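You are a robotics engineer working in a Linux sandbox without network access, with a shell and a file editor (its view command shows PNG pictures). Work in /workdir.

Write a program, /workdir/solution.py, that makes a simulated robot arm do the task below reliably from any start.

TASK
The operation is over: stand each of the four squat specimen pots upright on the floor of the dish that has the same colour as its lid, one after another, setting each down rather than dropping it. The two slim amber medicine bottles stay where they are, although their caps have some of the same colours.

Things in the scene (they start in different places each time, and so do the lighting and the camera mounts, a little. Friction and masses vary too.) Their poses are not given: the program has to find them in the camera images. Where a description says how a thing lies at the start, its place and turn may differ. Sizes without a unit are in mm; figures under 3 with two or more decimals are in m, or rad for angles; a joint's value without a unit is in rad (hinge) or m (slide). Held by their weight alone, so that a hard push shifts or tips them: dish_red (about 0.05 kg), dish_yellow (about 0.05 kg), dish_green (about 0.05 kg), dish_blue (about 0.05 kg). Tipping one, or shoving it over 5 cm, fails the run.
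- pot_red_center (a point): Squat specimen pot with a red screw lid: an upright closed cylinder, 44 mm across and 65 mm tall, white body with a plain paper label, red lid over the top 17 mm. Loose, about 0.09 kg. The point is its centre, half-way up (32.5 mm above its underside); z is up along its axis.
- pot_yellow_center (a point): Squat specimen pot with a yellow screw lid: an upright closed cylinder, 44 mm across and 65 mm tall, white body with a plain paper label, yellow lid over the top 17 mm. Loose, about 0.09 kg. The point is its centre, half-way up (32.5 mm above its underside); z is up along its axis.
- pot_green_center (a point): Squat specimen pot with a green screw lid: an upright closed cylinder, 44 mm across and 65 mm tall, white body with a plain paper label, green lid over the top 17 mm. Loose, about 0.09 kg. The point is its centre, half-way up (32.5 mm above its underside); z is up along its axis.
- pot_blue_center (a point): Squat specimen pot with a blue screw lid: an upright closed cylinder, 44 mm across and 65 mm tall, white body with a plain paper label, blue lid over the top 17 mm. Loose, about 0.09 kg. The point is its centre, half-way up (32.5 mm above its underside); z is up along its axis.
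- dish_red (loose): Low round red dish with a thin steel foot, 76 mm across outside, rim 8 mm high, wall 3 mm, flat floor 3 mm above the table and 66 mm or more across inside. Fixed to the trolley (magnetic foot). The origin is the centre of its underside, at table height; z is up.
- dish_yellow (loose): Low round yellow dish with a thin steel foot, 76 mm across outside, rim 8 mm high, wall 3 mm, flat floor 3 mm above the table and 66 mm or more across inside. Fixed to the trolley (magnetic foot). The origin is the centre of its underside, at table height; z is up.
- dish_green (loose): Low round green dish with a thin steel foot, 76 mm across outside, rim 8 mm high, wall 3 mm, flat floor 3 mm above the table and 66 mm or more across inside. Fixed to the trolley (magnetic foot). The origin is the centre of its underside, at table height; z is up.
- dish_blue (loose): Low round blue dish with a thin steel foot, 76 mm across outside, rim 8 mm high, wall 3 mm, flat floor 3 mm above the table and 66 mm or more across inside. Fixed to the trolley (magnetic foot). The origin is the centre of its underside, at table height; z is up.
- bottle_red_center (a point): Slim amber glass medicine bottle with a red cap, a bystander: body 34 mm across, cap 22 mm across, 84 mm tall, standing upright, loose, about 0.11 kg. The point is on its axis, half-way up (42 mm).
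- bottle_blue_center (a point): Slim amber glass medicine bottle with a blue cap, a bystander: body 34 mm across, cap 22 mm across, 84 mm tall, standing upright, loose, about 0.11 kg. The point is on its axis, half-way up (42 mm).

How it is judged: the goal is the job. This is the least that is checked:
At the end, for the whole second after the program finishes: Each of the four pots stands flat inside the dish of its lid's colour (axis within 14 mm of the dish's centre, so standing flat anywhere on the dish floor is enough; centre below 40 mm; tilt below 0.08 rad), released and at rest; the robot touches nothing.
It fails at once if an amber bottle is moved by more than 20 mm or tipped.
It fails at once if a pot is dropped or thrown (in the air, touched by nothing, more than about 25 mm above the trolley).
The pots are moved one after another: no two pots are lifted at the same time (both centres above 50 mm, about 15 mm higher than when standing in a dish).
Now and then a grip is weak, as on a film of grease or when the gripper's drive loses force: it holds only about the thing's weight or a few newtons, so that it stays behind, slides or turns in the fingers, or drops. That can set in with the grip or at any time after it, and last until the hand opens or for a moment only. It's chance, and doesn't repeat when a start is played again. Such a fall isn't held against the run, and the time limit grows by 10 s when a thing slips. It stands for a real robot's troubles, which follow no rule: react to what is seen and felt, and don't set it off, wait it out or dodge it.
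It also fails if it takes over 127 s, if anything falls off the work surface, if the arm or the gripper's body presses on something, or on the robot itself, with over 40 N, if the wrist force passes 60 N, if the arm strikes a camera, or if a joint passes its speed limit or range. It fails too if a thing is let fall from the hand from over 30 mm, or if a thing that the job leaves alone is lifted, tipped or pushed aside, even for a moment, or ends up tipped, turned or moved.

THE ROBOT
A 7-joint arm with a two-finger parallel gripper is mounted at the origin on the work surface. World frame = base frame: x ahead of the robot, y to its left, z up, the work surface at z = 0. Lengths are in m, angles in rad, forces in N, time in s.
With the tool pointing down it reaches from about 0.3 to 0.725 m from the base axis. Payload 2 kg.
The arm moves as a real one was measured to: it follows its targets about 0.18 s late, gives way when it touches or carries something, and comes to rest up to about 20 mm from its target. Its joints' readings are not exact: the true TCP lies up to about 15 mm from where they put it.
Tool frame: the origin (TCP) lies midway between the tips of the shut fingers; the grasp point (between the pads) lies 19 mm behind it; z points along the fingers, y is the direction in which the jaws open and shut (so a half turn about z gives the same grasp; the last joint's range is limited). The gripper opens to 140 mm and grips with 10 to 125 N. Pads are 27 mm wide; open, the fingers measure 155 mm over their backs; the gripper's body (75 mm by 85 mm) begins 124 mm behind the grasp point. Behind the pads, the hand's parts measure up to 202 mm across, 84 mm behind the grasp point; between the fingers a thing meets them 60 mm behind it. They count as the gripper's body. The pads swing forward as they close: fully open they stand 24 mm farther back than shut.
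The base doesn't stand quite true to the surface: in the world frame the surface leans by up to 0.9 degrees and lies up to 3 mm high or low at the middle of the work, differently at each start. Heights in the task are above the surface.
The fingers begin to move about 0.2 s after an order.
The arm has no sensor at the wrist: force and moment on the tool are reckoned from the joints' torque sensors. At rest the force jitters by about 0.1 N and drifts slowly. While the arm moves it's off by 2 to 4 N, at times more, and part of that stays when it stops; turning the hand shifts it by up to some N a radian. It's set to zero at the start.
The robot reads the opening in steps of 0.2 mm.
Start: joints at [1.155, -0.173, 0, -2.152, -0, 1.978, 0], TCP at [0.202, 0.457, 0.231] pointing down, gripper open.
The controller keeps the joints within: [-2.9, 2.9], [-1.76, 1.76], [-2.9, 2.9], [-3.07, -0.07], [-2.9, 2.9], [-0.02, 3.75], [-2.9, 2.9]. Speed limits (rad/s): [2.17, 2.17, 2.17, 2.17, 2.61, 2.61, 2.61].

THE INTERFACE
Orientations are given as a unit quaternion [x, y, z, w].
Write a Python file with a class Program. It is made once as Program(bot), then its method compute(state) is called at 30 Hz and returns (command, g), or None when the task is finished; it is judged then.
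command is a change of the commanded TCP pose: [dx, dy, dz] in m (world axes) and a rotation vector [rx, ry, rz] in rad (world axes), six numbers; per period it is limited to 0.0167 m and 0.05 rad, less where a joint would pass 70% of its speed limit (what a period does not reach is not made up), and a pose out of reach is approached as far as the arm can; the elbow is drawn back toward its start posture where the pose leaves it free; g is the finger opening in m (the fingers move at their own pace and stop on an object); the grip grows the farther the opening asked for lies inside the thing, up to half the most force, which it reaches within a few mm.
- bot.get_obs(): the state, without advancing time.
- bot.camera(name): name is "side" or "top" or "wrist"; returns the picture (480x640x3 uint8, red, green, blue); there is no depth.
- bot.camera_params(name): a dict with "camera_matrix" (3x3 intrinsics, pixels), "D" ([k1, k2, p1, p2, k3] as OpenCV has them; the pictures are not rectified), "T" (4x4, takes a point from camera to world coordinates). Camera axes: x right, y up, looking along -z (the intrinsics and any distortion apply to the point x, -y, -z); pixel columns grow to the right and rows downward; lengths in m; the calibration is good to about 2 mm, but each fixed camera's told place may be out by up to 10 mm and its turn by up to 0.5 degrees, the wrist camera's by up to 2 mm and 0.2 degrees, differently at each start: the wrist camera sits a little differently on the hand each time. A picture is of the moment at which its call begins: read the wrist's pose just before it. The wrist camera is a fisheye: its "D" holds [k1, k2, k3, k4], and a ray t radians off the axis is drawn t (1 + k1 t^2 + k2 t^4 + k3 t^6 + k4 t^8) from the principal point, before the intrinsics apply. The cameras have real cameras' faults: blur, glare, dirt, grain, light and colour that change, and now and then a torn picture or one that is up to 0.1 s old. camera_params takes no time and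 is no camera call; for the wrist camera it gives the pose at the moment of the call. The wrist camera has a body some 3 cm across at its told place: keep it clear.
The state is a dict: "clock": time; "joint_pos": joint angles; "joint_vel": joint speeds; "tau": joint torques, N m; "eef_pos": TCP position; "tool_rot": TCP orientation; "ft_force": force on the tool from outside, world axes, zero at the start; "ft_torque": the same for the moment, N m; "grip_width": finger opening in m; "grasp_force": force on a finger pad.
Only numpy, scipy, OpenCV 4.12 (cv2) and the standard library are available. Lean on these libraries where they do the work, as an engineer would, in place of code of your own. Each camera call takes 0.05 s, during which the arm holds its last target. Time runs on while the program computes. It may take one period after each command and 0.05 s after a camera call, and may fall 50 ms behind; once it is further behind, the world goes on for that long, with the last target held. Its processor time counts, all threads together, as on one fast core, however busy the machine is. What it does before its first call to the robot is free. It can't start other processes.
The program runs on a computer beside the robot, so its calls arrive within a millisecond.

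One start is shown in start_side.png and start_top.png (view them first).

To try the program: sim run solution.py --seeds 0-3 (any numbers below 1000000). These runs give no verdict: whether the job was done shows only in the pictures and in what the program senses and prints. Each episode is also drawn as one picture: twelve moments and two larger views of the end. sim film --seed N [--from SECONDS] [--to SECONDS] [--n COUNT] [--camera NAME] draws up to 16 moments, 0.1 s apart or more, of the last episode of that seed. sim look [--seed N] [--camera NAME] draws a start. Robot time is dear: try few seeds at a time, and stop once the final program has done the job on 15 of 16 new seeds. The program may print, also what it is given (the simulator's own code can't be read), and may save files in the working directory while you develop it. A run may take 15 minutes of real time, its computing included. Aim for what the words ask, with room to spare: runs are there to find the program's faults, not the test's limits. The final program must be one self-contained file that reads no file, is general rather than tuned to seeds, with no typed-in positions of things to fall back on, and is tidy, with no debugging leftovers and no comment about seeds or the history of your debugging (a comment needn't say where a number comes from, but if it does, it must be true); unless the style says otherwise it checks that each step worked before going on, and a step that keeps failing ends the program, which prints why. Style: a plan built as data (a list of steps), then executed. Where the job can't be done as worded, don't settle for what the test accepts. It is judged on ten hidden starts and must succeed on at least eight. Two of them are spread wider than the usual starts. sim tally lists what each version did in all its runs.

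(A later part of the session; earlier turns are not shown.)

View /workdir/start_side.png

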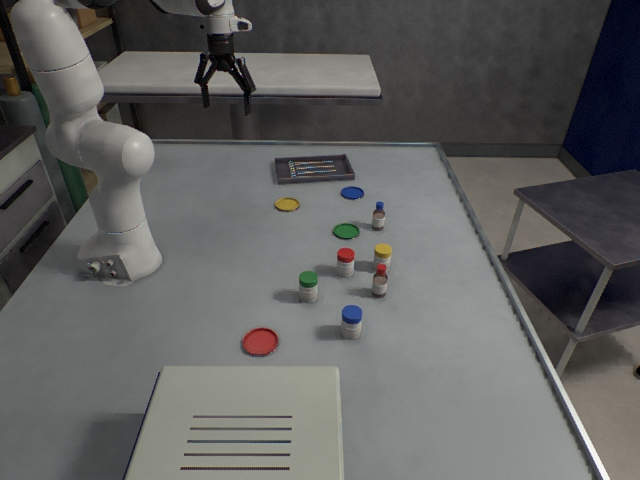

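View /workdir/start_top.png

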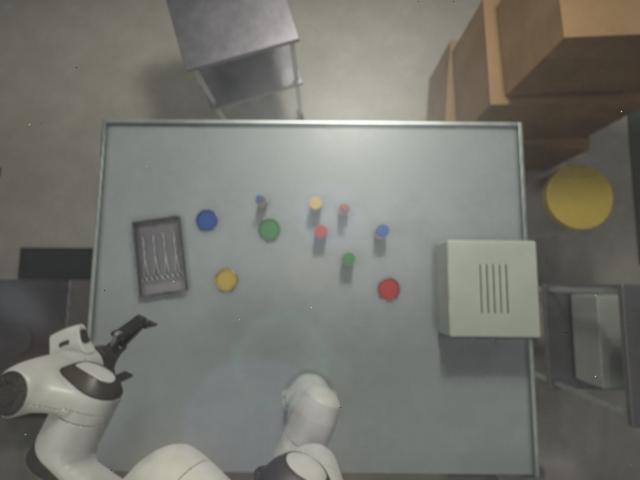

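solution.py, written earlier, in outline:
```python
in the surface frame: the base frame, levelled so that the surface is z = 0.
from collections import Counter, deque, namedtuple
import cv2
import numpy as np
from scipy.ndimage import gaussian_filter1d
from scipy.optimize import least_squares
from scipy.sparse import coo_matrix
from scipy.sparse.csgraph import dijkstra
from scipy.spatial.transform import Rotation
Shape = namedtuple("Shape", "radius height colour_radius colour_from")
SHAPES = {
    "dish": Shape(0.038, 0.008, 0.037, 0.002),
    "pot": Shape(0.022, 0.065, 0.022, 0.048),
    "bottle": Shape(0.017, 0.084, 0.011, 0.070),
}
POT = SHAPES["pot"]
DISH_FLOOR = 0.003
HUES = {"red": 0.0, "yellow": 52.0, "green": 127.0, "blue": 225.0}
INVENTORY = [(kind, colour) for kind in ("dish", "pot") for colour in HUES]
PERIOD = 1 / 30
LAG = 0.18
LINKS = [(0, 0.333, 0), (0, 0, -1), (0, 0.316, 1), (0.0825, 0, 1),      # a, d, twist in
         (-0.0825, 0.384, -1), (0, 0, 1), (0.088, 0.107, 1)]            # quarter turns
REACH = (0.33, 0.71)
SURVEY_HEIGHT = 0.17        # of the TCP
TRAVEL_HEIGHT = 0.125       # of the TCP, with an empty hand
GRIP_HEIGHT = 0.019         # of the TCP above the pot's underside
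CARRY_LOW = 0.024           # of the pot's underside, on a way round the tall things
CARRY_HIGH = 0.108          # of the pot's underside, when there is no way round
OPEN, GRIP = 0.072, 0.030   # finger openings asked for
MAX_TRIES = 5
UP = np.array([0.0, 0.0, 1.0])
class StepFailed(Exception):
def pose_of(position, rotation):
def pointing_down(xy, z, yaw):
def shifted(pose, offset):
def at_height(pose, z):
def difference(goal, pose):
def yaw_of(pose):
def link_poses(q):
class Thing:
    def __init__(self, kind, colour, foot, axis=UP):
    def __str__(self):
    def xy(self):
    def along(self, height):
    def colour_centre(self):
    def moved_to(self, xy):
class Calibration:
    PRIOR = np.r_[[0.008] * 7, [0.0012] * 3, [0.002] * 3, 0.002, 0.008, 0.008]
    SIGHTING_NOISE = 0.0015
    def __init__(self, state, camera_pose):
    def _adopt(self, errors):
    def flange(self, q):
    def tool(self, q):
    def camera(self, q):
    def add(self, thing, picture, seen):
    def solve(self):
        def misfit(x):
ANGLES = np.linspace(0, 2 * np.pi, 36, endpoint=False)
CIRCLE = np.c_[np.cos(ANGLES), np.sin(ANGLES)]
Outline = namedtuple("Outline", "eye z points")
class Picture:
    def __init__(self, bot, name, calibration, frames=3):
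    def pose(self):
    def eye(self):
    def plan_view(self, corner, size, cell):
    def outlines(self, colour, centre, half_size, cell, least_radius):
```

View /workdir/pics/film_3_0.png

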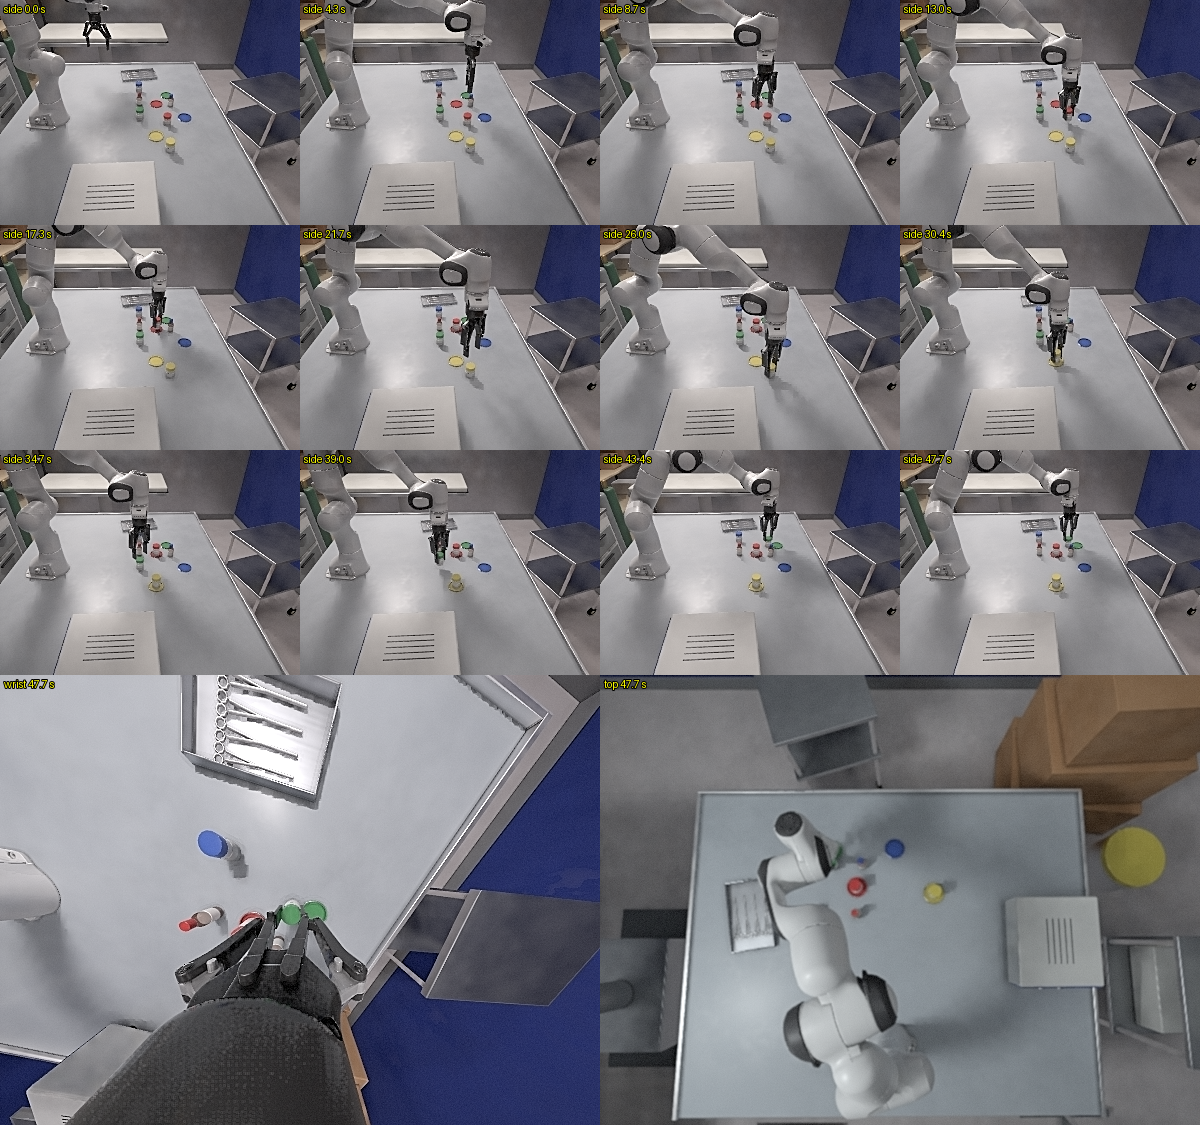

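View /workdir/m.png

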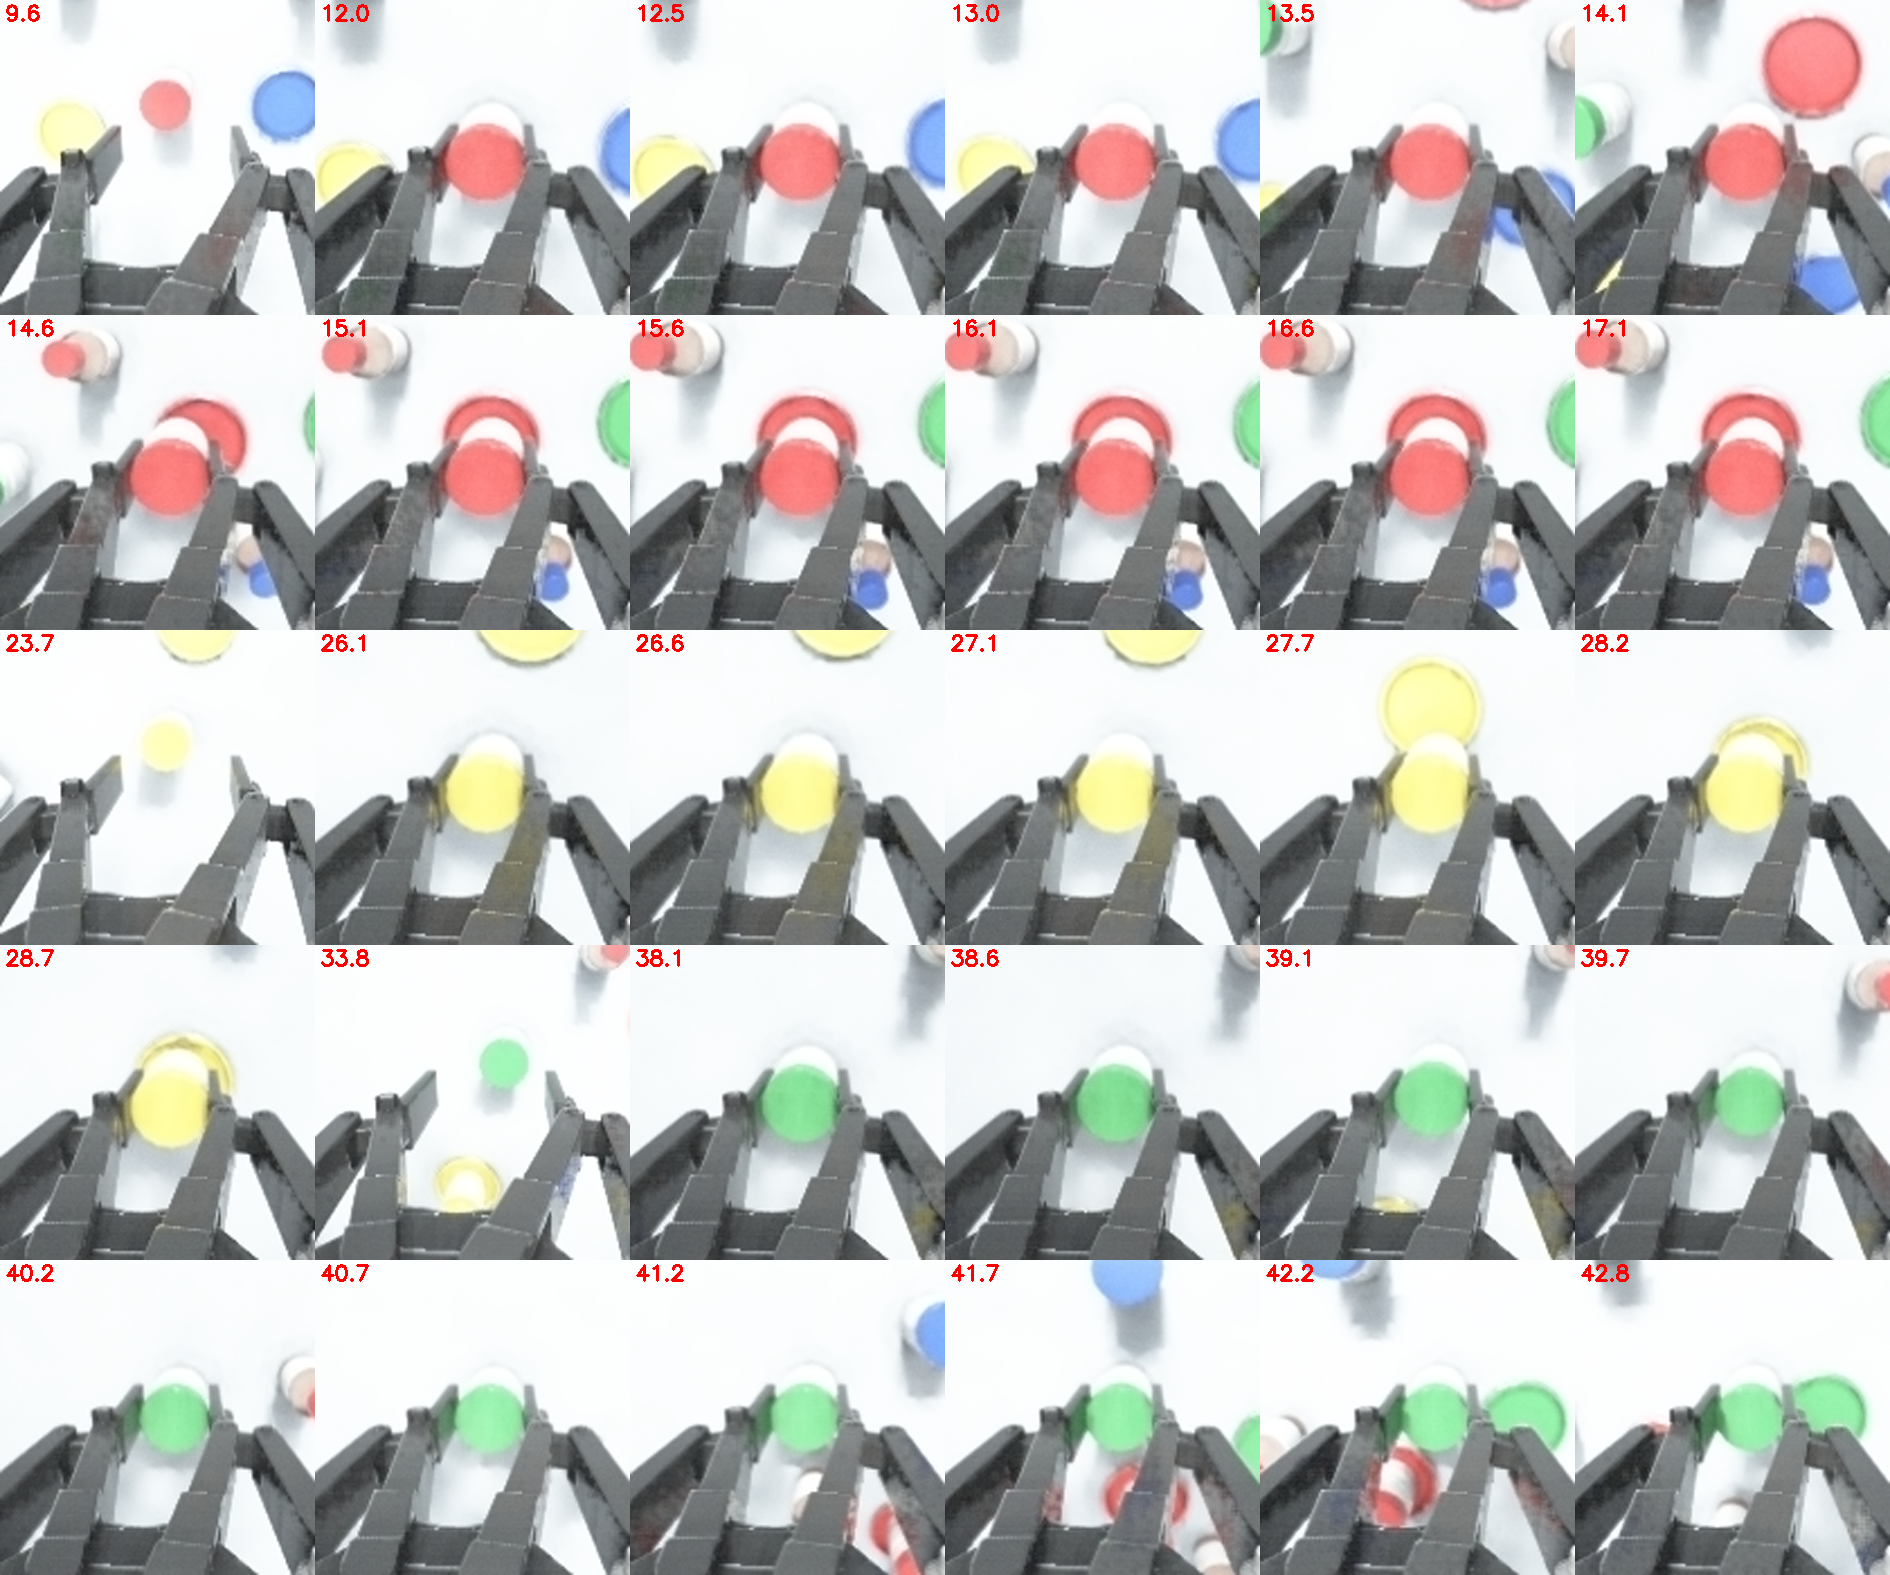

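```bash
cd /workdir; cat > dev/id.py <<'E'
import sys;sys.path.insert(0,'.')
from solution import *
import pickle
np.set_printoptions(precision=1,suppress=True,linewidth=190)
log,pics=pickle.load(open('dev/probe.pkl','rb'))
def jac(q,p):
    L=link_poses(q);return np.array([np.r_[np.cross(T[:3,2],p-T[:3,3]),T[:3,2]] for T in L]).T
rows=[]
for i,(st,c,g) in enumerate(log[1:],1):
    P=pose_of(st['eef_pos'],Rotation.from_quat(st['tool_rot']))
    G=pointing_down(log[i-1][1],log[i-1][1][2],yaw_of(P))
    dq=np.linalg.pinv(jac(st['joint_pos'],P[:3,3]))@difference(G,P)
    rows.append(np.r_[st['clock'],dq,st['joint_vel'],st['joint_pos']])
A=np.array(rows)
for r in A[:620:4]: print('%.2f'%r[0],r[1:7]*1e3,r[8:15]*1e3)
for j in range(6):
    v=A[:,8+j];m=abs(v)>.015;acc=np.gradient(gaussian_filter1d(v,1),A[:,0])
    X=np.c_[v,np.sign(v),np.ones(len(v)),acc][m];x=np.linalg.lstsq(X,A[m,1+j],rcond=None)[0];print(j+1,x*1e3,np.std(X@x-A[m,1+j])*1e3)
E
python3 dev/id.py
```

```text
0.18 [-0.  -3.2 -0.  -4.1 -0.   4.1] [-0.2 -0.1 -0.3 -0.4  0.3  0.2 -1.1]
0.32 [-1.4 -5.2 -1.9 -6.4 -0.4  4.4] [ 0.3  1.1 -0.   0.1  0.3 -0.8 -0.7]
0.45 [ -7.2 -13.8  -9.6 -16.   -1.9   5.5] [ 0.3  0.9 -7.5 -4.2  1.1 -0.9 -0.1]
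0.58 [-17.4 -31.4 -22.8 -34.1  -5.6   7.8] [-14.   -0.2 -68.4 -24.8   0.9  -0.8  -0.1]
0.72 [-28.9 -56.3 -36.9 -57.4 -12.1  11.1] [-102.3  -18.3 -128.4  -64.     0.1   -0.6 -195. ]
0.85 [-38.8 -76.8 -48.1 -75.5 -21.2  14.3] [-190.2 -104.1 -206.3 -134.6  -31.1    2.1 -361.5]
0.98 [-46.  -82.7 -57.1 -80.3 -27.6  16.8] [-259.4 -172.9 -274.2 -180.4  -82.7    0.1 -478.8]
1.12 [-50.7 -73.9 -63.4 -71.5 -32.3  18.3] [-311.6 -182.4 -322.3 -173.6 -106.4   -0.5 -568.7]
1.25 [-52.  -54.9 -66.2 -52.6 -34.6  19.4] [-345.2 -130.9 -348.5 -122.3 -113.3    5.6 -625.4]
1.38 [-49.3 -32.  -64.2 -29.4 -33.2  18.4] [-357.7  -43.3 -344.   -41.7  -92.3   29.7 -642.7]
1.52 [-42.7  -9.8 -57.3  -6.8 -28.8  15.2] [-341.     1.7 -308.1   -1.7  -56.8   50.2 -612.2]
1.65 [-33.3  14.5 -46.9  17.1 -23.1   9.6] [-308.8    0.2 -243.     0.1  -22.9   57.  -534.8]
1.78 [-22.6  34.5 -34.1  37.3 -17.9   2.8] [-264.4   27.8 -156.2    9.    -1.2   60.5 -422.8]
1.92 [-12.8  40.7 -20.7  44.7 -12.5  -1.7] [-212.4   84.4  -62.3   68.6   -0.8   27.1 -285.8]
2.05 [-5.5 34.3 -9.6 39.3 -7.9 -3. ] [-140.7   93.5    0.5   79.1    1.     7.2 -155.5]
2.18 [-1.3 24.7 -2.5 31.  -5.6 -3.2] [-65.6  64.3  11.6  49.   -0.1   0.2 -62.6]
2.32 [-0.2 19.4 -0.9 26.9 -3.5 -3.1] [-89.9  26.8  89.6  16.6  -0.3   0.1 -11.8]
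2.45 [-0.5 18.3 -2.4 25.9 -0.8 -3. ] [-98.3   5.2 108.2   1.5   0.4   0.5  -3. ]
2.58 [-0.7 18.7 -3.7 25.8  2.1 -2.7] [-102.6    2.2  102.3    0.4   -0.6    0.2   -8.3]
2.72 [-0.3 19.2 -4.3 25.8  5.  -2.6] [-102.1    3.8   94.8    0.3    0.7    1.5  -13.8]
2.85 [ 0.2 19.3 -4.6 25.7  7.7 -2.4] [-97.3   5.8  89.9   1.8  -0.3  -0.4 -12.8]
2.98 [ 0.5 19.2 -5.  25.7 10.3 -2.2] [-91.7   5.   87.9  -0.6  -0.5  -0.9  -9.5]
3.12 [ 0.7 19.1 -5.4 25.7 12.4 -2.1] [-88.4   5.9  84.5   0.2   9.2  -0.1 -11.9]
3.40 [ 0.5 18.7 -5.8 25.5 13.2 -1.9] [-24.2   2.2  23.5   0.8   4.    1.   -2.5]
3.53 [-1.6 17.4 -8.5 23.6 12.2 -1.1] [-67.1   2.1  57.8   0.2  12.9   0.6  -0.3]
3.67 [ -6.   14.  -14.2  18.7  10.    0.8] [-102.3    3.5   51.8    0.5   13.9   -0.     0.3]
3.80 [-11.7   8.7 -21.1  10.7   6.5   4. ] [-147.8    2.8   24.1    0.3   13.3   -0.     0.8]
3.93 [-17.    2.7 -27.2   0.9   2.2   8.5] [-212.8    1.5   -0.    -1.5   10.1   -0.4   34.8]
4.07 [-21.6  -2.  -32.9  -8.7  -0.6  14. ] [-274.8    3.2    0.7   -0.9    0.3   -0.3  199.3]
4.20 [-25.8  -3.6 -38.5 -14.5  -2.6  19.9] [-314.3    0.5   -8.8  -24.8   -1.5   14.7  291. ]
4.33 [-28.4  -0.8 -42.  -12.9  -4.1  21.8] [-314.4    1.5  -62.   -44.7   -1.    45.2  329.5]
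4.47 [-28.2   6.  -41.9  -5.9  -4.7  21.1] [-320.8   14.6  -82.6  -27.5   -0.4   50.9  337.8]
4.60 [-25.4  13.6 -38.5   2.   -3.5  19.5] [-311.9   41.2  -79.6   -0.    -1.    50.1  328.4]
4.73 [-21.   19.7 -32.8  10.   -0.6  16.3] [-286.    52.4  -60.1   -0.4   -1.    60.5  301.8]
4.87 [-15.5  23.6 -25.8  17.8   3.   11.3] [-248.3   55.7  -32.2   -0.6   -1.2   58.9  256.7]
5.00 [ -9.7  24.8 -18.3  23.7   6.6   6.1] [-201.    47.6   -0.2   -0.3   -0.2   46.5  194.1]
5.13 [ -4.2  23.8 -10.9  26.7   9.5   1.6] [-128.    33.9    1.    -0.3   -0.7   32.2  123.9]
5.27 [ 0.2 21.9 -4.7 27.5 11.  -1.3] [-68.   15.9   1.4   0.3   7.3  16.1  55.6]
5.40 [ 2.2 20.9 -1.7 27.6 10.7 -2.4] [-73.9   4.4  58.5   1.3  15.3   2.5  15.8]
5.53 [ 2.  21.1 -1.8 27.6 10.4 -2.4] [-73.4  -0.2  81.    1.   15.7  -0.7   7.1]
5.67 [ 1.4 21.5 -2.6 27.5 10.2 -2.3] [-74.    1.7  79.3   0.4  13.4  -0.6   0.4]
5.80 [ 1.2 21.6 -2.9 27.5 10.3 -2.2] [-76.4   2.1  73.5   0.3  11.1  -1.2   0.2]
5.93 [ 1.2 21.5 -2.9 27.5 10.5 -2.2] [-72.9   3.6  69.7  -0.2  11.2   0.2  -0. ]
6.07 [ 1.2 21.4 -2.9 27.5 10.6 -2.1] [-68.2   2.4  67.3  -1.1  11.4   0.4   0.4]
6.20 [ 1.1 21.4 -2.9 27.5 10.7 -2.1] [-66.2   1.6  64.6  -0.9   9.    0.8  -0.3]
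6.48 [ 0.9 21.3 -3.1 27.5 11.  -2. ] [-24.9   0.9  25.3  -1.6   3.4   0.8  -1. ]
6.62 [ 0.3 21.5 -4.  26.9 10.9 -1.2] [-33.9   1.   32.4   0.9   6.3  -0.3   0.2]
6.75 [-2.2 22.4 -7.3 24.7 10.1  1.9] [-62.3   4.6  44.5  -0.5  11.1   6.    0.4]
6.88 [ -6.1  23.4 -12.3  20.2   8.7   7.5] [-89.9  17.   29.9   0.8   8.3  18.2  69. ]
7.02 [-10.4  24.2 -18.   13.8   8.1  14.7] [-121.2   37.8    8.8    0.1    2.4   37.7  161.4]
7.15 [-14.5  24.6 -23.4   6.5   8.2  22.4] [-169.1   62.7    1.    -0.8    0.    61.9  249.1]
7.28 [-18.1  24.8 -28.   -0.1   9.1  29.5] [-215.3   88.3    0.1   -0.4    0.3   87.3  328.1]
7.42 [-20.9  25.5 -31.2  -3.9  10.9  34.4] [-245.8  104.5   -1.2  -16.3    2.8  119.2  389.9]
7.55 [-22.2  27.7 -32.3  -2.5  13.1  35.3] [-235.4  114.3  -37.7  -26.7    5.7  138.   420.3]
7.68 [-21.5  30.1 -30.6   1.8  15.2  33.5] [-225.2  126.8  -57.2  -15.6   13.4  137.2  417.4]
7.82 [-19.2  31.1 -26.6   6.3  16.9  29.9] [-209.7  131.5  -50.1    0.3   20.6  129.3  391.6]
7.95 [-15.8  30.2 -21.4  10.9  18.   24.1] [-186.   118.6  -34.9   -1.6   22.1  116.4  344.9]
8.08 [-11.9  27.4 -15.8  15.1  18.3  17.3] [-156.6   96.4  -11.3    0.7   21.5   93.6  275.1]
8.22 [ -7.7  23.3 -10.4  17.8  17.8  10.7] [-114.3   65.7    1.     0.    18.1   62.9  192.7]
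8.35 [-3.9 19.  -5.7 19.  16.9  5.5] [-65.8  38.1   1.1   1.2  12.3  33.1 109.6]
8.48 [-1.1 16.3 -2.5 19.2 15.9  2.7] [-29.3   9.5   0.1  -0.7   7.6   9.3  42.3]
8.62 [-0.2 16.  -1.5 19.2 15.3  2.3] [-42.5   0.7  40.7  -1.2   4.7   1.2  15.6]
8.75 [-0.4 16.  -1.7 19.2 15.   2.2] [-50.    0.2  56.4  -0.5   3.1  -0.5   8.2]
8.88 [-0.7 16.  -2.  19.2 14.9  2.2] [-52.6  -0.   56.8  -0.9   2.4   0.3   1.8]
9.02 [-0.8 16.  -2.1 19.2 14.9  2.2] [-53.6   0.2  51.5   0.4   1.9   0.4  -1.1]
9.15 [-0.7 16.1 -2.  19.2 14.9  2.2] [-50.6   1.5  50.5   1.2   1.7   0.8   0.1]
9.28 [-0.7 16.1 -2.  19.2 14.8  2.2] [-49.    0.   48.1   0.5   2.2  -0.    0.4]
9.42 [-0.7 16.1 -2.  19.2 14.8  2.2] [-45.7   0.1  45.7  -0.6   1.8  -0.   -0.2]
9.70 [-0.2 15.7 -1.4 18.6 14.7  2.3] [-13.8  -0.1  12.6   0.5  -0.3   0.3   1. ]
9.83 [ 2.9 12.6  2.  14.9 14.3  2.8] [-27.9   0.1  38.7   0.6   2.8   0.5   9.4]
9.97 [ 4.8  9.1  4.1 10.8 13.9  3.4] [-12.5   0.6  62.8  -0.1   0.8  -0.   51.7]
10.10 [ 1.8  8.2  0.9  9.7 13.8  3.7] [-0.7  0.6 66.6 -0.8  0.8 -0.1 60.2]
10.23 [-1.3  8.2 -2.4  9.7 13.9  3.8] [-18.5  -0.8  45.4  -1.    0.9   0.2  21.7]
10.37 [-1.7  8.2 -2.9  9.7 14.1  3.8] [-36.4  -0.5  30.4  -1.   -0.4  -0.2   1.2]
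10.50 [-1.1  8.3 -2.2  9.7 14.2  3.8] [-35.9   0.1  26.3   0.3   0.4   0.1   1.1]
10.63 [-0.7  8.3 -1.8  9.7 14.4  3.7] [-30.3  -0.4  28.7   0.1   0.8   0.6  -1.1]
10.77 [-0.7  8.3 -1.9  9.7 14.3  3.7] [-25.1  -0.8  27.2   1.    0.6  -1.3   0.3]
10.90 [-0.9  8.3 -2.   9.7 14.3  3.7] [-24.4   0.6  27.1  -1.    1.2   0.4   1.1]
11.03 [-0.9  8.3 -2.   9.7 14.3  3.8] [-24.1  -0.2  23.3  -0.1  -0.8  -0.7   0.4]
11.32 [-0.8  8.6 -2.  10.  14.3  3.7] [-6.4  0.3  7.3  0.   0.2  0.5 -0.3]
11.45 [-0.5 12.7 -1.7 14.9 14.7  2.9] [-14.6  -0.4  16.3   0.8   1.7  -0.3   0.1]
11.58 [-0.1 19.2 -1.3 22.7 15.1  1.6] [-17.8  -0.6  23.3  -1.6   3.7  -0.6   0.9]
11.72 [-0.4 22.  -1.5 26.1 14.9  0.8] [-15.6   2.7  24.4  -0.4   2.8   5.6   0.3]
11.85 [-0.8 21.5 -2.  26.1 14.6 -0.1] [-16.7   4.9  20.4   0.7   1.4   4.5   0.4]
11.98 [-0.9 21.  -2.1 26.1 14.5 -0.5] [-17.7   2.4  17.5   0.5   1.4   0.7  -0.5]
12.12 [-0.9 20.8 -2.  26.1 14.5 -0.6] [-18.6   0.3  16.8   0.9   2.2   0.3  -0.7]
12.25 [-0.8 20.8 -1.9 26.1 14.5 -0.7] [-15.7  -0.3  16.2  -0.9   1.4   1.2  -0.2]
12.38 [-0.8 20.8 -1.9 26.1 14.5 -0.7] [-14.7  -0.6  16.1  -0.6   0.7  -0.2   0.2]
12.52 [-0.8 20.8 -2.  26.1 14.5 -0.7] [-13.5  -0.2  15.5   0.1   0.4   0.1  -1.5]
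12.65 [-0.8 20.9 -2.  26.1 14.5 -0.7] [-14.2  -0.1  13.    0.3   0.7   0.1   0.2]
12.93 [-0.8 20.9 -1.9 26.1 14.5 -0.7] [-5.8 -0.1  5.7 -0.8  0.4  0.6 -0. ]
13.07 [ 1.4 22.4  0.4 27.6 14.7 -0.7] [-6.  -0.4 10.   0.4  1.5  1.5  0.5]
13.20 [ 9.3 28.4  8.9 33.7 15.1 -1.2] [-0.   4.2 39.6 -0.9  5.2  7.7 43.4]
13.33 [21.5 39.2 22.  45.3 15.8 -2.9] [ -0.6  31.7 131.1  28.7   6.6   8.9 141.4]
13.47 [34.  52.8 35.1 59.7 15.6 -4.8] [ 80.9  86.6 180.2  93.    4.7   1.8 271.3]
13.60 [41.8 67.5 42.5 76.2 13.7 -8.2] [206.  162.3 196.5 176.2  -0.5   1.  402. ]
13.73 [ 43.   80.4  41.9  93.    8.4 -14.5] [270.9 238.8 205.6 261.    0.9   1.1 469. ]
13.87 [ 38.9  87.   34.9 104.9   0.4 -23.4] [284.  296.  179.6 326.1   0.    0.9 460.1]
14.00 [ 31.3  83.4  24.3 106.7  -7.8 -33.5] [263.9 316.8 130.4 352.5   0.8   0.6 390.6]
14.13 [ 21.6  68.9  13.1  95.8 -13.2 -42.1] [214.4 287.5  73.1 322.2   0.8  -0.5 285.1]
14.27 [ 11.3  47.6   3.8  74.8 -14.5 -45.3] [146.9 212.6  19.9 246.2   0.1 -32.8 165.9]
14.40 [  3.5  27.9  -1.8  52.6 -13.4 -41.7] [ 61.5 114.2   0.2 139.4  -0.7 -34.2  60.5]
14.53 [  1.4  18.6  -3.1  40.8 -12.9 -38.4] [ -0.6  32.7  -2.3  46.6   0.9 -19.7   0.3]
14.67 [  1.6  17.1  -3.   37.6 -12.9 -36.4] [ 0.2 -0.4 -3.4  9.6 -0.9 -8.3 -0.7]
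14.80 [  1.9  17.1  -2.8  36.7 -12.8 -35.6] [  7.1  -0.2 -14.8   1.    0.1  -2.    0.6]
14.93 [  2.1  17.   -2.4  36.6 -12.  -35.4] [ 25.9  -0.  -29.2  -0.8   0.3   0.8   0.1]
15.07 [  2.   16.9  -2.2  36.6 -11.  -35.4] [ 31.5   0.7 -30.9  -0.5  -1.9  -0.7   0. ]
15.20 [  1.6  16.9  -2.1  36.6  -9.9 -35.4] [ 30.8   0.2 -30.4   0.4  -0.2   0.6  -0.2]
15.33 [  1.3  16.8  -2.   36.6  -8.9 -35.4] [ 28.8  -0.1 -28.6   0.7   1.9  -0.5  -0.6]
15.62 [  0.9  16.7  -1.7  36.5  -7.2 -35.4] [ 8.  -0.2 -6.8  0.4  0.4 -1.   0.5]
15.75 [  0.8  16.7  -1.7  36.4  -6.8 -35.4] [ 15.   -0.  -13.7  -0.1  -0.2   0.6   0.6]
15.88 [  0.1  16.6  -2.1  36.4  -6.5 -35.4] [  16.    -0.     0.7    1.3    0.     0.4 -143.7]
16.02 [ -0.9  16.6  -2.7  36.4  -6.3 -35.4] [   2.8    0.3   -0.6    0.5   -0.5    0.3 -713. ]
16.15 [ -0.9  16.6  -2.7  36.4  -6.3 -35.4] [   -0.8     0.6    -2.     -0.6    -0.7    -0.1 -1215.4]
16.28 [ -0.9  16.6  -2.7  36.4  -6.3 -35.4] [   -2.     -0.1     4.1     1.      1.4     0.4 -1419.1]
16.42 [ -0.9  16.7  -3.1  36.4  -7.5 -35.4] [  -58.9     0.7    63.2     0.3     0.      1.7 -1473.1]
16.55 [ -0.3  16.9  -3.4  36.4 -10.1 -35.3] [  -79.4    -0.6    79.7    -0.8     0.4    -3.6 -1491.4]
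16.68 [  0.6  17.1  -3.7  36.4 -12.9 -34.8] [  -80.7    -0.     78.1     0.     -0.6    -4.2 -1476.9]
16.82 [  1.5  17.3  -3.8  36.5 -15.3 -34. ] [  -53.9     0.     52.4    -0.6     0.5    -7.  -1186.1]
16.95 [  1.8  17.4  -3.9  36.5 -16.5 -33.3] [ -11.2    0.7   12.5   -1.3    0.4   -4.4 -727.2]
17.08 [  1.7  17.4  -4.   36.5 -16.6 -33. ] [  -0.2    1.1   -0.6   -0.2    0.1   -1.4 -302.8]
17.22 [  1.7  17.4  -4.   36.5 -16.6 -32.8] [  1.8   0.    0.1  -0.8  -0.1  -0.1 -86.5]
17.35 [  1.7  17.4  -4.   36.5 -16.6 -32.8] [ -1.2   0.4   0.2  -0.4  -0.3   0.  -26.3]
17.48 [  1.7  17.4  -4.   36.4 -16.6 -32.8] [ 0.   0.6  0.9  1.6 -0.5  0.5 -9.6]
17.62 [  1.7  17.4  -4.   36.4 -16.6 -32.8] [-0.1  0.1 -0.7 -0.1 -0.7  0.6 -4. ]
17.75 [  1.8  17.4  -4.   36.4 -16.4 -32.8] [ 14.2   0.3 -16.1   0.2   0.    0.   -4.9]
17.88 [  1.8  17.3  -3.7  36.4 -15.5 -32.8] [ 31.2   0.2 -34.4  -1.3  -0.   -0.1  -4.9]
18.02 [  1.5  17.2  -3.5  36.3 -14.3 -32.8] [ 35.2   0.5 -35.9   0.9  -0.6  -0.7  -2.8]
18.30 [  1.2  16.   -3.1  34.7 -12.4 -32.3] [ 10.7   0.9 -11.2   0.1  -1.7   0.4   0.3]
18.43 [  3.7   5.3  -0.9  19.8 -11.1 -28. ] [ 27.8   1.5 -24.7  -0.1  -0.5  -1.7  -0.1]
18.57 [  8.9 -22.    3.7 -18.2  -8.6 -16.3] [ 49.9  -1.3 -13.5  -1.4  -0.2 -11.8  -0. ]
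18.70 [ 14.9 -65.6   9.5 -77.3  -5.    2.2] [ 93.8 -28.8  -1.3 -76.9   0.4  -0.4  -0.2]
18.83 [  20.4 -107.7   15.8 -129.7    0.5   23.4] [ 156.8 -197.1   -1.1 -293.9   -0.2   -0.9   42. ]
18.97 [  24.2 -130.5   21.5 -157.6    8.    41.8] [ 208.3 -365.9   21.2 -462.2    0.4   14.1  192.3]
19.10 [  24.7 -132.    23.9 -158.7   14.7   47.4] [ 208.4 -457.4   86.9 -549.9   41.1   79.2  255. ]
19.23 [  22.3 -117.7   22.3 -138.7   17.5   42.8] [ 206.6 -461.9  103.9 -544.3   62.    83.3  259.2]
19.37 [  17.6  -93.8   17.3 -106.9   17.7   34.8] [ 183.9 -399.3   87.7 -461.4   60.6   70.   225.3]
19.50 [ 11.4 -66.2  10.2 -72.1  15.5  26.7] [ 143.8 -294.3   49.9 -334.9   44.4   51.8  159.9]
19.63 [  5.5 -41.    3.3 -42.   12.3  20.3] [  95.5 -175.8   -0.1 -199.5   18.4   35.7   83.1]
19.77 [  2.3 -25.5  -0.4 -23.8  10.6  16.1] [ 22.5 -66.3  -0.9 -78.7   0.1  23.1  25. ]
19.90 [  1.9 -21.6  -0.8 -18.4  10.5  13.7] [ -0.5  -0.5  -0.3 -12.5   0.1  13.2   3.2]
20.03 [  2.  -21.5  -0.6 -17.6  10.2  12.7] [ 26.   -0.4 -28.5  -0.9   0.6   4.    0.9]
20.17 [  2.  -21.4  -0.3 -17.6   9.3  12.6] [ 41.9  -0.2 -41.5  -0.4   0.6   0.7   3. ]
20.30 [  1.9 -21.3  -0.2 -17.6   8.3  12.7] [ 44.7  -0.6 -41.6   1.1   0.7   0.4   3.7]
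20.43 [  1.7 -21.2  -0.2 -17.6   7.3  12.7] [ 42.6   0.2 -41.7   0.8   0.3   0.5   3.9]
20.57 [  1.6 -21.1  -0.  -17.6   6.3  12.7] [ 40.2  -0.  -39.7  -0.6  -0.5   0.2   2.6]
20.70 [  1.5 -21.    0.1 -17.5   5.3  12.7] [ 38.6   0.7 -37.5  -1.2  -0.5  -1.6   3.8]
20.98 [  1.3 -20.9   0.3 -17.5   4.1  12.7] [ 14.9   0.  -14.6  -0.8  -0.2  -1.3  -0.2]
21.12 [  1.3 -20.9   0.4 -17.4   3.5  12.7] [ 30.3   0.7 -28.5  -0.2  -0.9  -0.2   1.8]
21.25 [  1.2 -20.8   0.5 -17.3   2.7  12.7] [ 33.4   0.8 -32.1  -0.4  -0.9  -1.2   2.1]
21.38 [  1.1 -20.7   0.6 -17.3   1.9  12.7] [ 31.9  -0.3 -31.1  -0.9  -0.2  -1.1   1.3]
21.52 [  1.  -20.7   0.7 -17.3   1.2  12.7] [ 29.8  -0.4 -30.3  -0.5  -1.1  -0.8   2. ]
21.65 [  0.9 -20.6   0.8 -17.3   0.5  12.7] [ 28.4  -0.1 -26.8   0.5   1.1  -1.1   1.3]
21.78 [  0.8 -20.6   0.9 -17.3  -0.2  12.8] [ 26.5   0.4 -27.   -1.1  -0.6   0.3   1.9]
21.97 [  0.7 -20.5   1.  -17.2  -1.   12.8] [ 19.7   0.5 -19.1   1.1   0.   -0.5   1.7]
1 [126.7  -3.7   2.4  13.6] 4.908622659792961
2 [196.4  25.5 -10.3  25. ] 6.685520170917669
3 [202.2  -4.4  -6.1   5.6] 9.47554151526099
4 [244.8  21.8   3.6  22.3] 10.60361296510546
5 [102.7  17.   -4.4  -5. ] 2.167470080072743
6 [218.7  20.9 -14.6  33.3] 7.818729903357613
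```

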